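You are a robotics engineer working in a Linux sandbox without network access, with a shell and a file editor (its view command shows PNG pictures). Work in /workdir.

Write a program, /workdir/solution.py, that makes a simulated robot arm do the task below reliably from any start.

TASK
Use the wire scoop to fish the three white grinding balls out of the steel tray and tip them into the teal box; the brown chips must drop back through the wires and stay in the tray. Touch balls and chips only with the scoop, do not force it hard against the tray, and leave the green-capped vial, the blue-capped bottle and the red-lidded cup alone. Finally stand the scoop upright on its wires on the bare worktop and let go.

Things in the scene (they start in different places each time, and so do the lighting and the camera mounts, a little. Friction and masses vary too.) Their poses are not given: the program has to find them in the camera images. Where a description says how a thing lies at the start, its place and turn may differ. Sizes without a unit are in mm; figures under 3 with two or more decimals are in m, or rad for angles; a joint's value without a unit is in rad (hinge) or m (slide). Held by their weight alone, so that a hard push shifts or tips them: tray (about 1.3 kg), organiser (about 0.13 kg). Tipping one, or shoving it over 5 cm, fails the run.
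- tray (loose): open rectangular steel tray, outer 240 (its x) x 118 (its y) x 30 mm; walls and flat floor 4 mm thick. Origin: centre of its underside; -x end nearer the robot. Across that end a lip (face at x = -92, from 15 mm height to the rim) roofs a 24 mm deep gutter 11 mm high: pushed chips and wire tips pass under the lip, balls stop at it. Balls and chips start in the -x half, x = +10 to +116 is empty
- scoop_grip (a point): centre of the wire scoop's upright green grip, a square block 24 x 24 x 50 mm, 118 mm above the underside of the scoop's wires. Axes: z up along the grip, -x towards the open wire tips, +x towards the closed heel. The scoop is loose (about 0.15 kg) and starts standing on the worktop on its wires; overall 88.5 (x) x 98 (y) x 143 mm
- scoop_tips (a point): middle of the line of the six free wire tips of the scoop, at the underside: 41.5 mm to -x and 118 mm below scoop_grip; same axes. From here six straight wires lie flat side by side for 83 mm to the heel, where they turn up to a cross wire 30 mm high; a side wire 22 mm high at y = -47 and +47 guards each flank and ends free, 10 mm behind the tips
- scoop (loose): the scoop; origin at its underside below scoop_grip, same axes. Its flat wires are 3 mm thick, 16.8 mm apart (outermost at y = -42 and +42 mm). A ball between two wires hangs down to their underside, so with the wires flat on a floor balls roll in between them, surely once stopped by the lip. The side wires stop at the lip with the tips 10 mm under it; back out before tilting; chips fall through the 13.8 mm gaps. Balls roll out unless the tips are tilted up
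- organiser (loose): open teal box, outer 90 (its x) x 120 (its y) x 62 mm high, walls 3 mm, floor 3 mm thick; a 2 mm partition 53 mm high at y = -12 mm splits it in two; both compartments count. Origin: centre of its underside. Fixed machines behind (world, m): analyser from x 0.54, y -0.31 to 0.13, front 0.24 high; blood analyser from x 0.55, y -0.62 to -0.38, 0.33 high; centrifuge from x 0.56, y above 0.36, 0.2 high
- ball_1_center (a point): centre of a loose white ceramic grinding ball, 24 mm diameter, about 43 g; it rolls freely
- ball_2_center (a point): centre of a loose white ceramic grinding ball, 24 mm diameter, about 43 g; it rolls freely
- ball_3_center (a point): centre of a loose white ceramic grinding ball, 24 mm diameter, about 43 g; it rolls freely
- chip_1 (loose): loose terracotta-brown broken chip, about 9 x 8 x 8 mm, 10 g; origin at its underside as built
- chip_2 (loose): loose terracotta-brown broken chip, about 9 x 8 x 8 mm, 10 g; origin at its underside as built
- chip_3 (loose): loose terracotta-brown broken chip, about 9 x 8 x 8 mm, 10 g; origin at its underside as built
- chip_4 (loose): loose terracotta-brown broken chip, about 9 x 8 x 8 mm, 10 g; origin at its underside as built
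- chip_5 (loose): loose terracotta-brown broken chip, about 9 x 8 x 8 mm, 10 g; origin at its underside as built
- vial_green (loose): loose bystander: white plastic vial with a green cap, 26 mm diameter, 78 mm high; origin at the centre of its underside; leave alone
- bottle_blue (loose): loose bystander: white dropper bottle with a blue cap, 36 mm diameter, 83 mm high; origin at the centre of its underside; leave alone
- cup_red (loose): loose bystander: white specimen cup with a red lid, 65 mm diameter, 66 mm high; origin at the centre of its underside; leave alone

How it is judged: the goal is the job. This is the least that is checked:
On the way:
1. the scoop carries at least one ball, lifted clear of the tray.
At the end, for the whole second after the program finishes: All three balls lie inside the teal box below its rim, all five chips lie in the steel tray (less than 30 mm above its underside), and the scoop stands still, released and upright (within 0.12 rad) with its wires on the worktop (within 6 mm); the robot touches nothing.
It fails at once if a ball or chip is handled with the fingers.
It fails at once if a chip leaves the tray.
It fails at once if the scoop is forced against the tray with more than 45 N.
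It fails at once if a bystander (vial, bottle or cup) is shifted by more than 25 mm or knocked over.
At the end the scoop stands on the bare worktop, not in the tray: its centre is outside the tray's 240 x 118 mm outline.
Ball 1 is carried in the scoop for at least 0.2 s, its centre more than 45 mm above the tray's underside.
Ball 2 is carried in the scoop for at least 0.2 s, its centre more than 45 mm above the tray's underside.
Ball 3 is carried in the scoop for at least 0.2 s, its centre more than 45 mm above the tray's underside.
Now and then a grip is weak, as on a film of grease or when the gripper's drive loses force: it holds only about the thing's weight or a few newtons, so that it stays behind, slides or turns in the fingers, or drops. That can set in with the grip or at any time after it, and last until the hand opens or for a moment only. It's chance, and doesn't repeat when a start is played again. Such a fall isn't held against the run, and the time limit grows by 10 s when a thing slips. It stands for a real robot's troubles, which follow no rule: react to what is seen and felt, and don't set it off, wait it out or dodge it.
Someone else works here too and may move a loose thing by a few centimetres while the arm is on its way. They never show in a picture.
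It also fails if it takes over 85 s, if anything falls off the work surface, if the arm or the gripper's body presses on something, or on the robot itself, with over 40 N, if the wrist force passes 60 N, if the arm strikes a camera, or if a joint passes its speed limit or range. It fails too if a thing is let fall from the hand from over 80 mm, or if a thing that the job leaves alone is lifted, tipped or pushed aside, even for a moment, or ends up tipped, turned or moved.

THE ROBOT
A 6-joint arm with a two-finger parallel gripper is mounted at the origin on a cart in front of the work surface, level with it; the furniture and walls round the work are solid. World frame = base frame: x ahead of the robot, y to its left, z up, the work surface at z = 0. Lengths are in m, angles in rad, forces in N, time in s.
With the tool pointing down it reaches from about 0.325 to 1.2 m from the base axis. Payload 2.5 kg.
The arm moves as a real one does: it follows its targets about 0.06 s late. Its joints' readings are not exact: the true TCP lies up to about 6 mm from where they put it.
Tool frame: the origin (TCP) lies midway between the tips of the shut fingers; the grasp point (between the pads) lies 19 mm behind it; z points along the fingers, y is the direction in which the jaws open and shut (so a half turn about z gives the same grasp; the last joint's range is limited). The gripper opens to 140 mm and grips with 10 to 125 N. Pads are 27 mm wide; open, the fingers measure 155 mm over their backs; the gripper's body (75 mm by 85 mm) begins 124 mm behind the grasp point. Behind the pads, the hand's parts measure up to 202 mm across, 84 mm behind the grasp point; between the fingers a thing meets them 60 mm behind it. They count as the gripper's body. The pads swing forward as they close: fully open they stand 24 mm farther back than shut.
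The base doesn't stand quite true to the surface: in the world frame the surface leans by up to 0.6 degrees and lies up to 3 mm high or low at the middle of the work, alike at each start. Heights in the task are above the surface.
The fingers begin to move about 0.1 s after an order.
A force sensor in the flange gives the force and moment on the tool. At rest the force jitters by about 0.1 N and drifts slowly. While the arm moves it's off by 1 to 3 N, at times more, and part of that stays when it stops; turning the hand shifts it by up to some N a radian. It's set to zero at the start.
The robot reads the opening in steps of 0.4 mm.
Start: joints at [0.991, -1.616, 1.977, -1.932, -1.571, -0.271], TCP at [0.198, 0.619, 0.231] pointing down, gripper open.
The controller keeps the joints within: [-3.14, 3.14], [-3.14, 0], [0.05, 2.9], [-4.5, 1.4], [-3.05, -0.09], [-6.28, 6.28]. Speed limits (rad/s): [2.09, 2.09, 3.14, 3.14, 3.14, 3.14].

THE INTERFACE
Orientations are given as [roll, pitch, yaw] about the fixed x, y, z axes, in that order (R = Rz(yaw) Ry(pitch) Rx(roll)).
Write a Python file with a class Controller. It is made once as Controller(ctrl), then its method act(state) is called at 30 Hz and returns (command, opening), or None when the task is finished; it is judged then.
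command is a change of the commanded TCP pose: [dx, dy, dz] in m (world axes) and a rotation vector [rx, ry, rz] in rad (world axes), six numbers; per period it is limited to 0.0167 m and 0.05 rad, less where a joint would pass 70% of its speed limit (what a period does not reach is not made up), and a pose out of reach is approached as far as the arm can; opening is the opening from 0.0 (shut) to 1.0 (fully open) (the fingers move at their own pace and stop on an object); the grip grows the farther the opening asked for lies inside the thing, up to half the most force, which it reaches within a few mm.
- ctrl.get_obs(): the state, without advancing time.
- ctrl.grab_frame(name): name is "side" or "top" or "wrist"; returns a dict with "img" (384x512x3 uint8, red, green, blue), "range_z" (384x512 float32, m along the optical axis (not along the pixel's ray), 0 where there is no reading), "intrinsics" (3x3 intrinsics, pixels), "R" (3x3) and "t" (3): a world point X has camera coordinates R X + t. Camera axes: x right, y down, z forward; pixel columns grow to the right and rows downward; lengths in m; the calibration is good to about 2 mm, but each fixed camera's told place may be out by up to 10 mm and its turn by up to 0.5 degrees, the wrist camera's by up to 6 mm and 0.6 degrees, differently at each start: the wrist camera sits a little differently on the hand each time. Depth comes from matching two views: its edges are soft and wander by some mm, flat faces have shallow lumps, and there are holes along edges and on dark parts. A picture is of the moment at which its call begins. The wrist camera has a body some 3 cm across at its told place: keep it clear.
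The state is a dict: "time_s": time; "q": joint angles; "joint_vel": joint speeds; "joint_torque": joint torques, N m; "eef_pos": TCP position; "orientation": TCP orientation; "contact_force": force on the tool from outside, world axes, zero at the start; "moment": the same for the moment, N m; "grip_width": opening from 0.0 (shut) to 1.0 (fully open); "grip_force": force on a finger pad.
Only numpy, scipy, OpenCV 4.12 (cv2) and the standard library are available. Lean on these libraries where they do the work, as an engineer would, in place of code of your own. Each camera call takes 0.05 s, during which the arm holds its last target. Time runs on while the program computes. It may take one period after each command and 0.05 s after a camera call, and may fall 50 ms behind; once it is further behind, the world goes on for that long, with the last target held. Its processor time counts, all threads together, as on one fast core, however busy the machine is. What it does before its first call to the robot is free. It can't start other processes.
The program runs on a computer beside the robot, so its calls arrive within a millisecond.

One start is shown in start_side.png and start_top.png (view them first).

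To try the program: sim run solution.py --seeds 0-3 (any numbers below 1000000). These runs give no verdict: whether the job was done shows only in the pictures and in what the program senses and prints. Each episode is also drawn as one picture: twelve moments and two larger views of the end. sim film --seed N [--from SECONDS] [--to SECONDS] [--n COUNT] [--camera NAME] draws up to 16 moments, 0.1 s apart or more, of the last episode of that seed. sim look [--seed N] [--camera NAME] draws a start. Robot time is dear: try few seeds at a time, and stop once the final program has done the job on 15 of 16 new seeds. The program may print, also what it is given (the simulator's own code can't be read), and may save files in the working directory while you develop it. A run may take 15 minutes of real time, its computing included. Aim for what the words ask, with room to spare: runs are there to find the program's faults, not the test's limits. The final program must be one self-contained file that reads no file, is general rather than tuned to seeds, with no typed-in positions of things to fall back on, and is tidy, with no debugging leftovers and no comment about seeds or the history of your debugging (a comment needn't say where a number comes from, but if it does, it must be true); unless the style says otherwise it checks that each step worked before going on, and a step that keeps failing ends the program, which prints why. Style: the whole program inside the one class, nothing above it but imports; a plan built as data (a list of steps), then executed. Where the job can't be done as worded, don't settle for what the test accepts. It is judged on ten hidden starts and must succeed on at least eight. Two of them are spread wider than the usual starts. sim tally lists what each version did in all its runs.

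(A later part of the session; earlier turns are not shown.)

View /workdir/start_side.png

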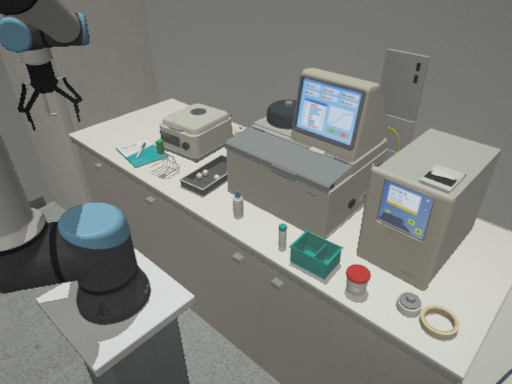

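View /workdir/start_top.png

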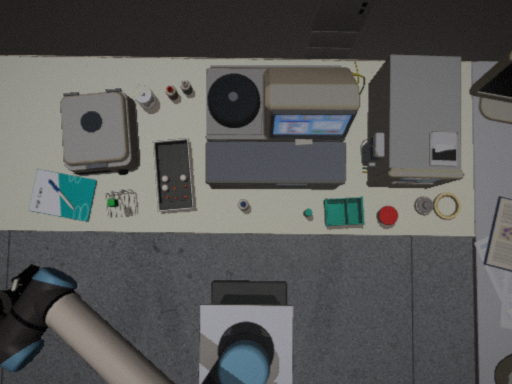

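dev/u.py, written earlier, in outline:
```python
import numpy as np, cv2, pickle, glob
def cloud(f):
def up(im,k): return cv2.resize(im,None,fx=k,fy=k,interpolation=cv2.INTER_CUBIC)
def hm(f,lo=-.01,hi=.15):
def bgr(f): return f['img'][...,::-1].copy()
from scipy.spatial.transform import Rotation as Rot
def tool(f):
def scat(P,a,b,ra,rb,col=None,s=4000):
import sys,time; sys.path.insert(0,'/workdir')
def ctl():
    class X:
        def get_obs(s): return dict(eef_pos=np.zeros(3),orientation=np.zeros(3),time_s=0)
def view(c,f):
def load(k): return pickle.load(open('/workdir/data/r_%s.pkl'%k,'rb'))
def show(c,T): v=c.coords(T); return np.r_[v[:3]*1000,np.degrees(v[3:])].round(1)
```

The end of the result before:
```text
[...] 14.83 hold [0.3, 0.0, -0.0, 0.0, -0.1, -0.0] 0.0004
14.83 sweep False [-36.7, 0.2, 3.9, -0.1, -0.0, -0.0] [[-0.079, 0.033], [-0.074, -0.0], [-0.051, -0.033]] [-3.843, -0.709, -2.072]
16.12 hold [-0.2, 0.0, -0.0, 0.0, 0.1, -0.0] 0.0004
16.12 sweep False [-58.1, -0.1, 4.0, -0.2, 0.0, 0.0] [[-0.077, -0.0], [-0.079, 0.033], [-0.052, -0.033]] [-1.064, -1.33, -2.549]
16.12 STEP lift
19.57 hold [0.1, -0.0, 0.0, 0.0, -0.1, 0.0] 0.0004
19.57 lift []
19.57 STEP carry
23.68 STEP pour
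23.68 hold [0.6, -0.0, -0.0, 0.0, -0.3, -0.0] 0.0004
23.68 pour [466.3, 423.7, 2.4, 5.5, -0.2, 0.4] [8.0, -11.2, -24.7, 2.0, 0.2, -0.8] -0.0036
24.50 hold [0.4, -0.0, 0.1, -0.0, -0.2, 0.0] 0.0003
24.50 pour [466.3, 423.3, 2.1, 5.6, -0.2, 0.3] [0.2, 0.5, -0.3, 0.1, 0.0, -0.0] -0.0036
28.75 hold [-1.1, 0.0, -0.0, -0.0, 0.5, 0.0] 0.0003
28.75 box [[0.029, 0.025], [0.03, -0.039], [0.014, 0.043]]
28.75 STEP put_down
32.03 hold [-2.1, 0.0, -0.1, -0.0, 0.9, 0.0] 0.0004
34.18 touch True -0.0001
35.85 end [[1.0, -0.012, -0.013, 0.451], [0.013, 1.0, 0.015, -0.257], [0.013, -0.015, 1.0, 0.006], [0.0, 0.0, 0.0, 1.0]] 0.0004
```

View /workdir/pics/film_16_0.png

```bash
cd /workdir/dev; cat > t3.py <<'E'
from u import *
d=load('197400')
for s,c in d['trace']:
    if 4.5<s['time_s']<7: print(round(s['time_s'],2),round(s['grip_width']*140,1),round(s['grip_force'],1),s['contact_force'].round(1),s['moment'].round(2),s['eef_pos'][2].round(4))
ims=[up(bgr(f)[60:300,140:360],2) for f in d['frames'][-3:]]
for k in ('191517','130589','309740'):
    d=load(k); ims+=[up(bgr(f)[60:300,140:360],2) for f in d['frames'][-7:-2] ]
cv2.imwrite('../pics/a.png',np.vstack([np.hstack(ims[:3]+[ims[0]*0]*2)]+[np.hstack(ims[3+5*i:8+5*i]) for i in range(3)]))
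E
python3 t3.py; sim film --seed 1 --from 5 --to 6.5 --n 8 --camera wrist
```

View /workdir/pics/a.png

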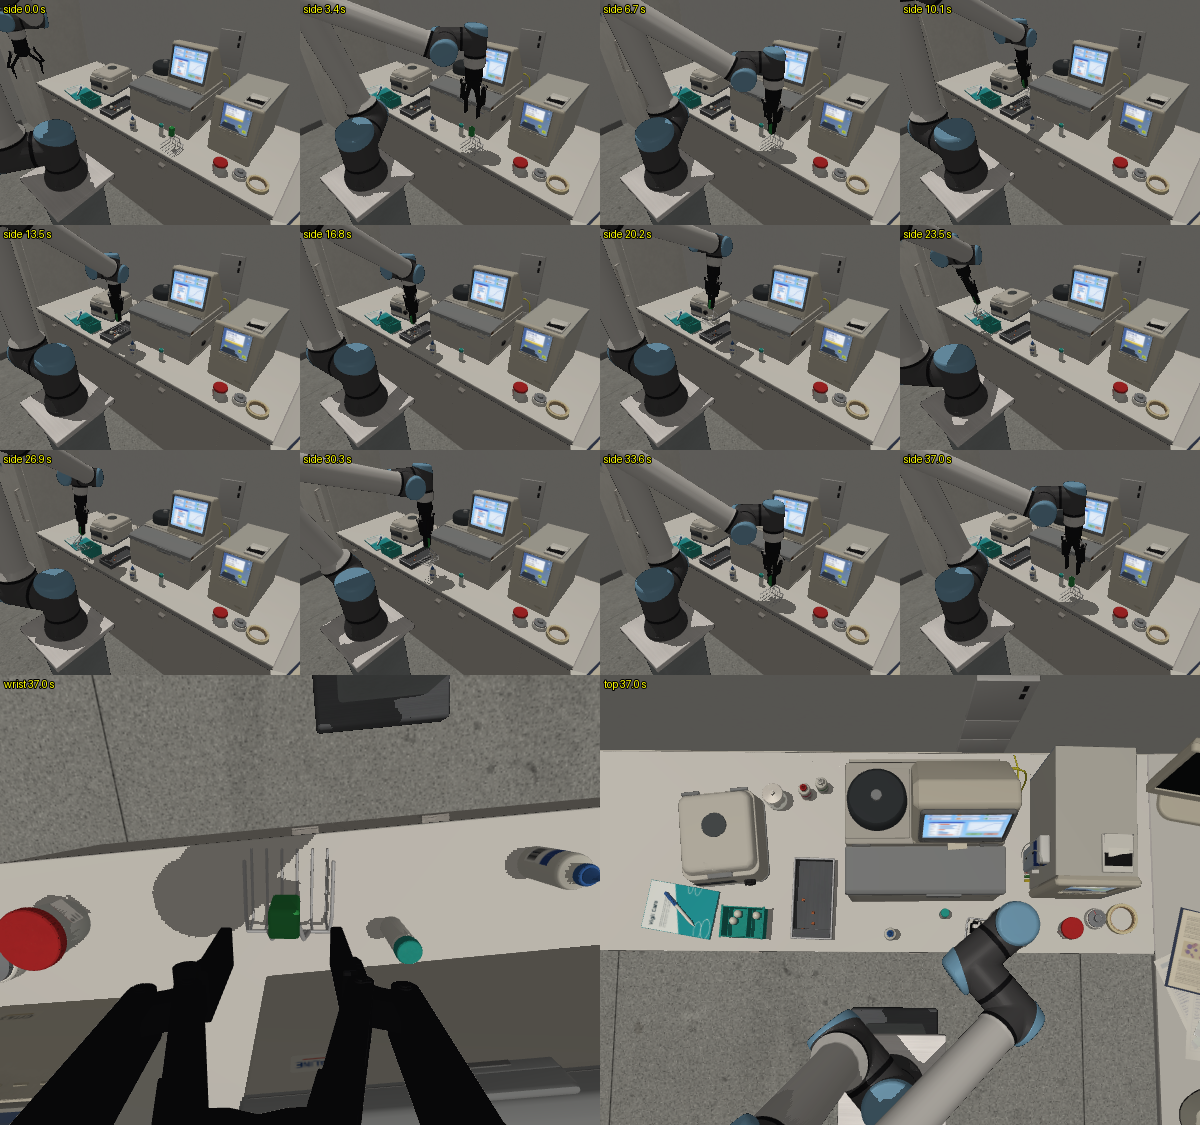

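```text
4.53 63.0 0.0 [ 1.   9.1 -0.5] [ 0.05 -0.   -0.14] 0.0977
4.57 63.0 0.0 [ 1.1  9.2 -0.5] [ 0.05 -0.   -0.13] 0.0978
4.6 63.0 0.0 [ 1.1  9.  -0.4] [ 0.06 -0.   -0.14] 0.0978
4.63 63.0 0.0 [ 1.1  9.2 -0.4] [ 0.06  0.   -0.13] 0.0979
4.72 63.0 0.0 [ 0.8  9.2 -0.4] [ 0.06  0.   -0.14] 0.0979
4.75 63.0 0.0 [ 0.9  9.2 -0.3] [ 0.05  0.   -0.14] 0.0979
4.78 63.0 0.0 [ 1.   9.2 -0.5] [ 0.05 -0.01 -0.14] 0.0979
4.82 57.0 0.0 [ 1.   9.3 -0.5] [ 0.05 -0.   -0.13] 0.0979
4.85 48.9 0.0 [ 1.1  9.1 -0.5] [ 0.06  0.   -0.13] 0.0979
4.88 40.7 0.0 [ 0.8  9.1 -0.5] [ 0.05 -0.   -0.14] 0.0979
4.92 32.2 0.0 [ 1.1  9.1 -0.5] [ 0.06 -0.   -0.14] 0.0979
4.95 24.1 1.3 [1.  8.4 0.5] [ 0.29 -0.08 -0.15] 0.0979
4.98 22.7 60.9 [ 1.6  8.5 -1.4] [ 0.01 -0.23 -0.13] 0.0982
5.02 22.7 61.4 [0.9 8.6 2.4] [ 0.03  0.01 -0.14] 0.0981
5.05 22.7 61.3 [0.8 8.7 2.3] [ 0.04  0.02 -0.13] 0.0981
5.08 22.7 61.3 [0.8 8.9 2.4] [ 0.04  0.01 -0.14] 0.0981
5.12 22.7 61.3 [1.  8.7 2.5] [ 0.05  0.02 -0.13] 0.0981
5.15 22.7 61.5 [1.  8.8 2.3] [ 0.09 -0.03 -0.14] 0.0981
5.18 22.7 61.5 [0.9 8.9 2.3] [ 0.07 -0.04 -0.14] 0.0981
5.22 23.0 46.3 [ 1.3  9.9 -0.3] [ 0.31 -0.11 -0.13] 0.0981
5.25 23.4 33.0 [1.1 9.1 0.5] [ 0.14 -0.17 -0.16] 0.098
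5.28 23.4 30.0 [1.3 9.2 0.6] [ 0.14 -0.18 -0.15] 0.098
5.32 23.4 29.2 [1.4 9.1 1. ] [ 0.13 -0.19 -0.14] 0.098
5.35 23.4 29.0 [1.3 9.1 0.8] [ 0.13 -0.17 -0.15] 0.098
5.38 23.4 28.9 [1.2 9.1 1.1] [ 0.12 -0.16 -0.15] 0.098
5.42 23.4 28.9 [1.4 9.1 0.8] [ 0.14 -0.17 -0.15] 0.098
5.5 23.4 28.9 [1.4 9.  0.8] [ 0.15 -0.18 -0.15] 0.098
5.53 23.4 28.9 [1.6 9.3 0.1] [ 0.19 -0.18 -0.15] 0.098
5.57 23.4 28.8 [ 1.4  9.5 -1.1] [ 0.16 -0.05 -0.14] 0.0981
5.6 23.4 28.7 [ 0.5  9.4 -2.5] [ 0.04  0.   -0.13] 0.0984
5.63 23.4 28.5 [ 0.9  9.3 -2.5] [ 0.06 -0.   -0.13] 0.099
5.67 23.4 28.1 [ 0.9  9.  -2.8] [ 0.05  0.   -0.14] 0.1001
5.7 23.4 27.6 [ 0.8  9.  -2.7] [ 0.05  0.   -0.14] 0.1018
5.73 23.4 27.0 [ 0.9 10.  -1.8] [ 0.05  0.02 -0.16] 0.1039
5.77 23.4 26.3 [ 1.1  9.2 -1.8] [ 0.05  0.02 -0.14] 0.1061
5.8 23.4 25.7 [ 1.4  8.9 -1.7] [ 0.06  0.01 -0.14] 0.1083
5.83 23.4 25.1 [ 1.4  9.4 -1.3] [ 0.05  0.02 -0.15] 0.1101
5.87 23.4 24.6 [ 1.2  9.2 -1.4] [ 0.05  0.02 -0.14] 0.1115
5.9 23.4 24.3 [ 0.6  9.8 -1.5] [ 0.07  0.03 -0.13] 0.1123
5.93 23.4 24.1 [ 0.8  9.8 -1.7] [ 0.07  0.04 -0.15] 0.1127
5.97 23.4 24.1 [ 0.4  9.9 -1.8] [ 0.06 -0.02 -0.14] 0.1129
6.0 23.4 24.1 [ 0.2  9.5 -1.9] [ 0.06  0.   -0.14] 0.1129
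6.03 23.4 24.1 [ 0.6  9.5 -1.8] [ 0.05  0.01 -0.14] 0.1129
6.07 23.4 26.3 [ 0.8  9.7 -2. ] [ 0.06  0.01 -0.15] 0.1128
6.1 23.0 28.2 [ 0.7  9.8 -1.8] [ 0.06  0.   -0.14] 0.1128
6.13 23.0 28.2 [ 0.9  9.8 -2. ] [ 0.07  0.01 -0.14] 0.1128
6.22 23.0 28.2 [ 0.7  9.8 -2. ] [ 0.06  0.01 -0.14] 0.1127
6.25 23.0 28.2 [ 0.7  9.8 -1.9] [ 0.06  0.01 -0.14] 0.1127
6.28 23.0 28.2 [ 0.7  9.8 -2.2] [ 0.06 -0.01 -0.15] 0.1127
6.32 23.0 28.2 [ 0.6  9.6 -2.2] [ 0.06 -0.   -0.14] 0.1127
6.35 23.0 28.2 [ 0.7  9.6 -2.2] [ 0.06  0.   -0.15] 0.1127
6.38 23.0 28.2 [ 0.6  9.8 -2.1] [ 0.07  0.   -0.15] 0.1127
6.42 23.0 28.2 [ 0.7  9.7 -2. ] [ 0.06 -0.   -0.15] 0.1127
6.45 23.0 28.2 [ 0.6  9.7 -2. ] [ 0.06 -0.   -0.14] 0.1127
6.48 23.0 28.2 [ 0.8  9.8 -2. ] [ 0.07  0.   -0.14] 0.1127
6.52 23.0 28.2 [ 0.5  9.7 -2. ] [ 0.06  0.01 -0.14] 0.1127
6.55 23.0 28.2 [ 0.7  9.8 -2. ] [ 0.05 -0.   -0.14] 0.1127
6.58 23.0 28.2 [ 0.6  9.6 -2. ] [ 0.05  0.   -0.16] 0.1127
6.62 23.0 28.2 [ 0.6  9.7 -2. ] [ 0.06  0.01 -0.14] 0.1127
6.65 23.0 28.2 [ 0.6  9.9 -2. ] [ 0.06 -0.   -0.13] 0.1127
6.68 23.0 28.2 [ 0.6  9.7 -2.2] [ 0.06 -0.   -0.14] 0.1127
6.72 23.0 28.2 [ 0.7  9.7 -2.1] [ 0.05  0.   -0.14] 0.1127
6.75 23.0 28.2 [ 0.7  9.9 -2. ] [ 0.05  0.01 -0.15] 0.1127
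6.78 23.0 28.2 [ 0.7  9.7 -2. ] [ 0.06 -0.   -0.16] 0.1127
6.82 23.0 28.2 [ 0.7  9.8 -2. ] [ 0.05  0.   -0.14] 0.1127
6.85 23.0 28.2 [ 0.7  9.8 -1.9] [ 0.06  0.   -0.14] 0.1127
6.88 23.0 28.2 [ 0.7 10.  -2. ] [ 0.07  0.   -0.14] 0.1127
6.92 23.0 28.2 [ 0.6  9.8 -2. ] [ 0.05 -0.01 -0.15] 0.1127
6.95 23.0 28.2 [ 0.7  9.9 -2.1] [ 0.06  0.   -0.14] 0.1127
6.98 23.0 28.2 [ 0.7  9.8 -2.2] [ 0.06 -0.   -0.16] 0.1127
picture: /workdir/dev/pics/part_0_1.png
```

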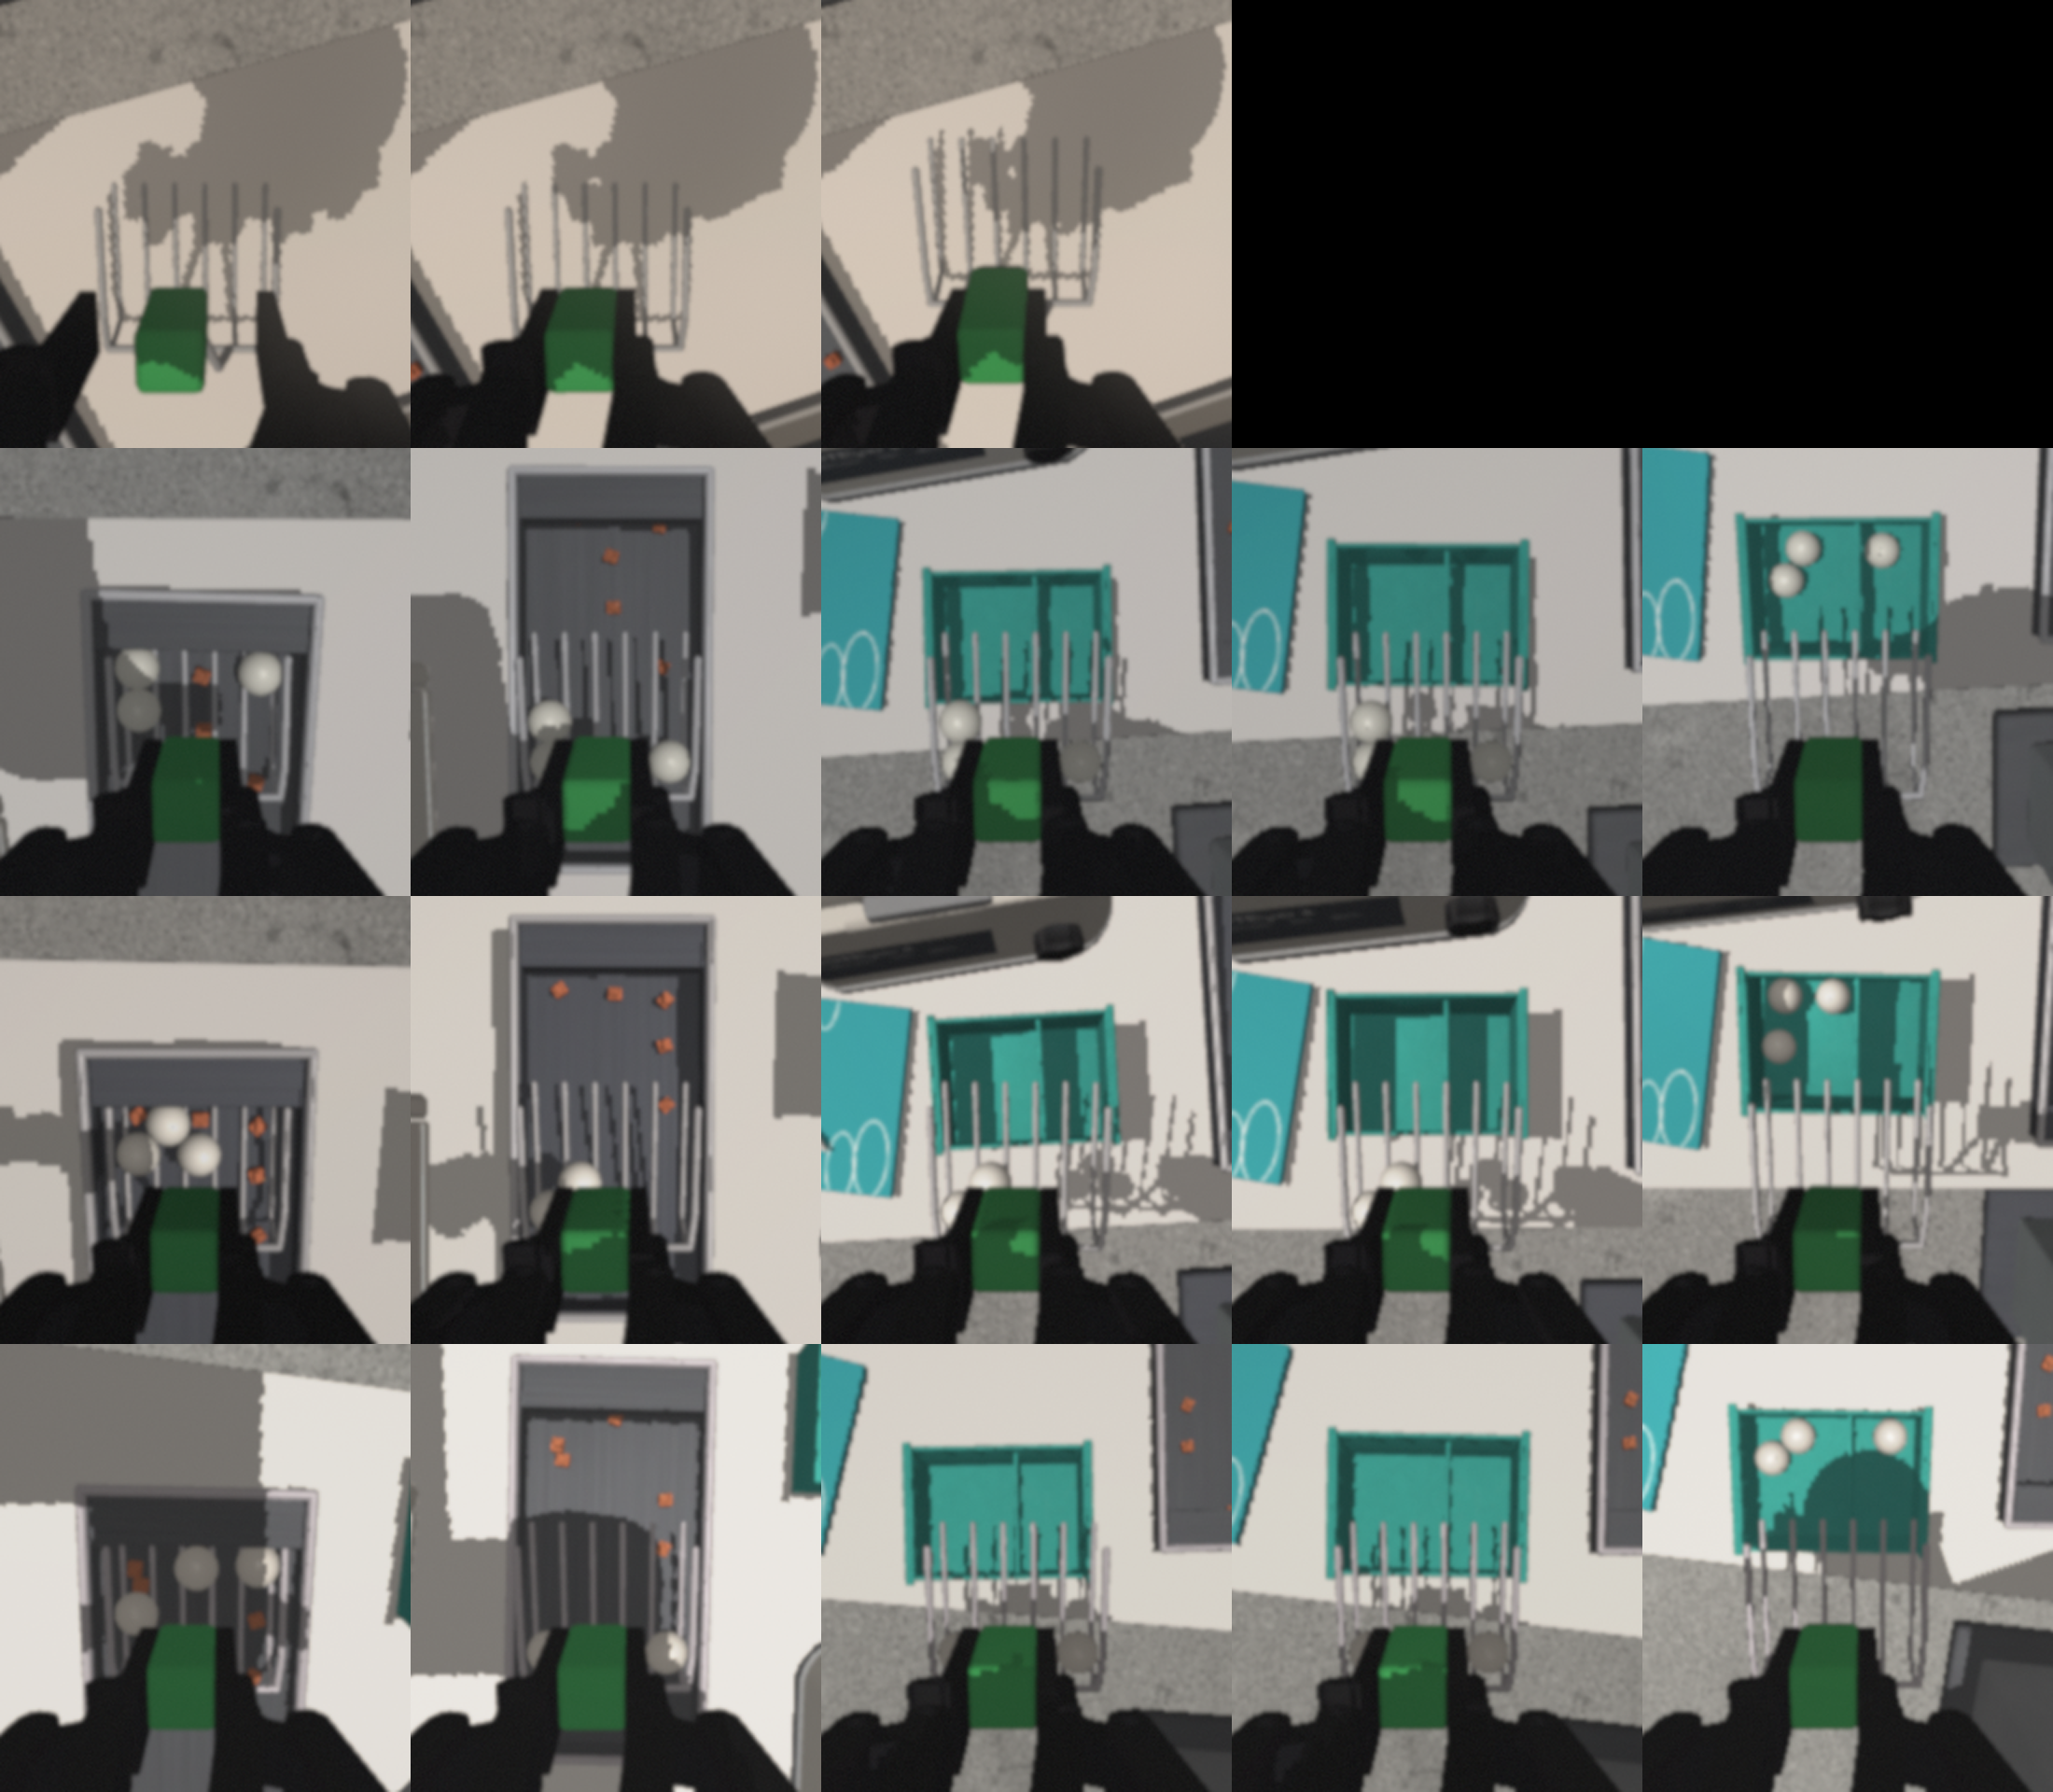

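View /workdir/dev/pics/part_0_1.png

```bash
cd /workdir/dev; cat > t4.py <<'E'
from u import *
c=ctl(); pl=[]
for k in ('191517','130589','309740'):
    d=load(k); g=np.array([s['grip_force'] for s,_ in d['trace'] if 7.5<s['time_s']<33]); print(g.min(),g.max())
    pl.append(plot(d,12,21,''))
    for i in (1,5):
        v=view(c,d['frames'][i]); p=c.local(v['tool'],v['points'])
        print([ (z,np.percentile(p[(abs(p[:,2]+z)<.005)&(abs(p[:,0])<.04)&(abs(p[:,1])<.11)][:,:2],[1,99],axis=0).T.ravel().round(3).tolist()) for z in (.06,.08,.1,.12,.14)])
    v=view(c,d['frames'][6]); P=v['points']; m=(P[:,0]>.55)&(P[:,0]<.62)&(P[:,1]<.15)&(P[:,1]>0)&(P[:,2]>.1)&(P[:,2]<.25)
    print('analyser',np.percentile(P[m],[1,50,99],axis=0))
cv2.imwrite('../pics/b.png',np.vstack(pl))
E
python3 t4.py
```

View /workdir/pics/b.png

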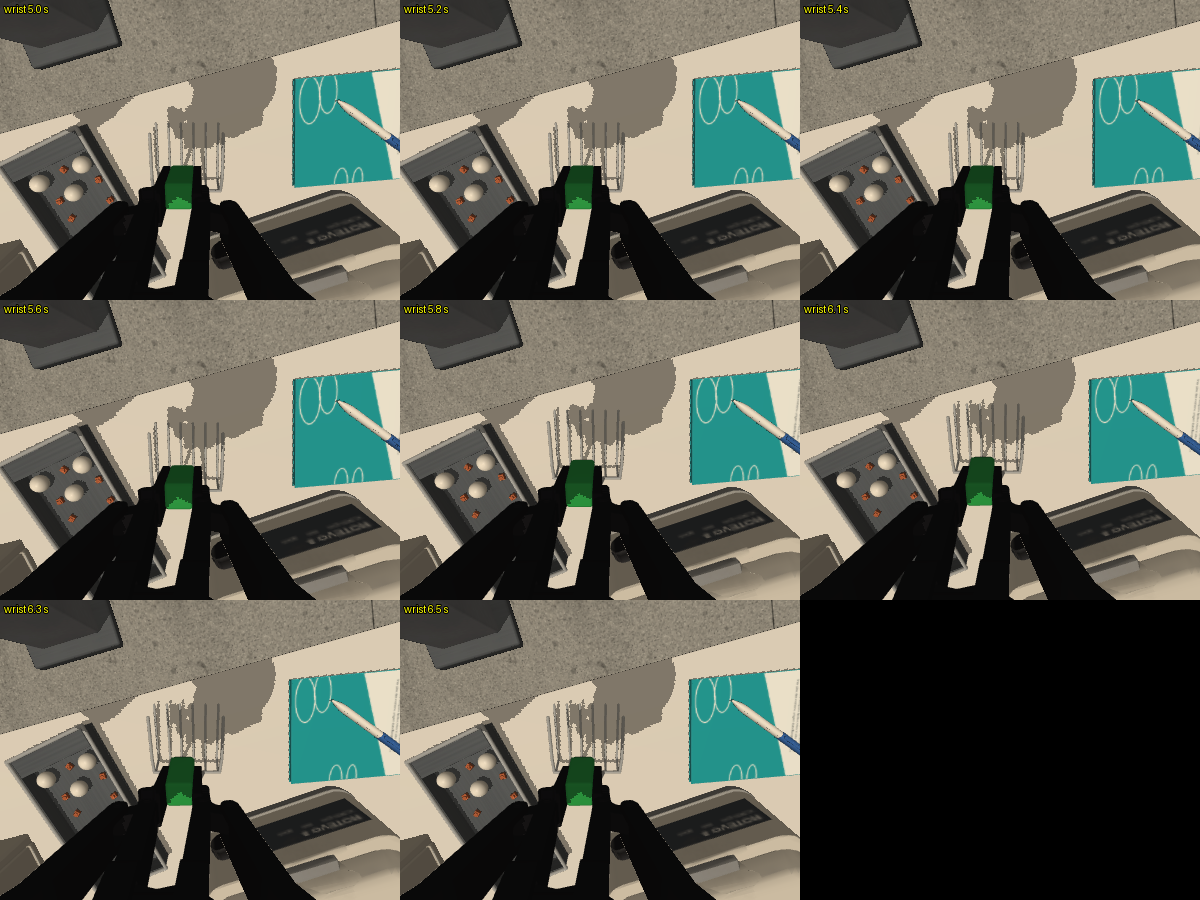

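```text
61.246232986450195 62.43595004081726
[(0.06, [-0.032, 0.012, -0.062, 0.069]), (0.08, [-0.024, 0.017, -0.065, 0.067]), (0.1, [-0.029, 0.011, -0.068, 0.064]), (0.12, [-0.016, 0.011, -0.06, 0.063]), (0.14, [-0.004, 0.016, -0.059, 0.063])]
[(0.06, [-0.035, 0.016, -0.048, 0.045]), (0.08, [-0.024, 0.014, -0.046, 0.043]), (0.1, [-0.023, 0.013, -0.048, 0.047]), (0.12, [-0.012, 0.013, -0.047, 0.051]), (0.14, [-0.001, 0.018, -0.052, 0.055])]
Traceback (most recent call last):
  File "/workdir/dev/t4.py", line 10, in <module>
    print('analyser',np.percentile(P[m],[1,50,99],axis=0))
                     ~~~~~~~~~~~~~^^^^^^^^^^^^^^^^^^^^^^^
IndexError: index -1 is out of bounds for axis 0 with size 0
```

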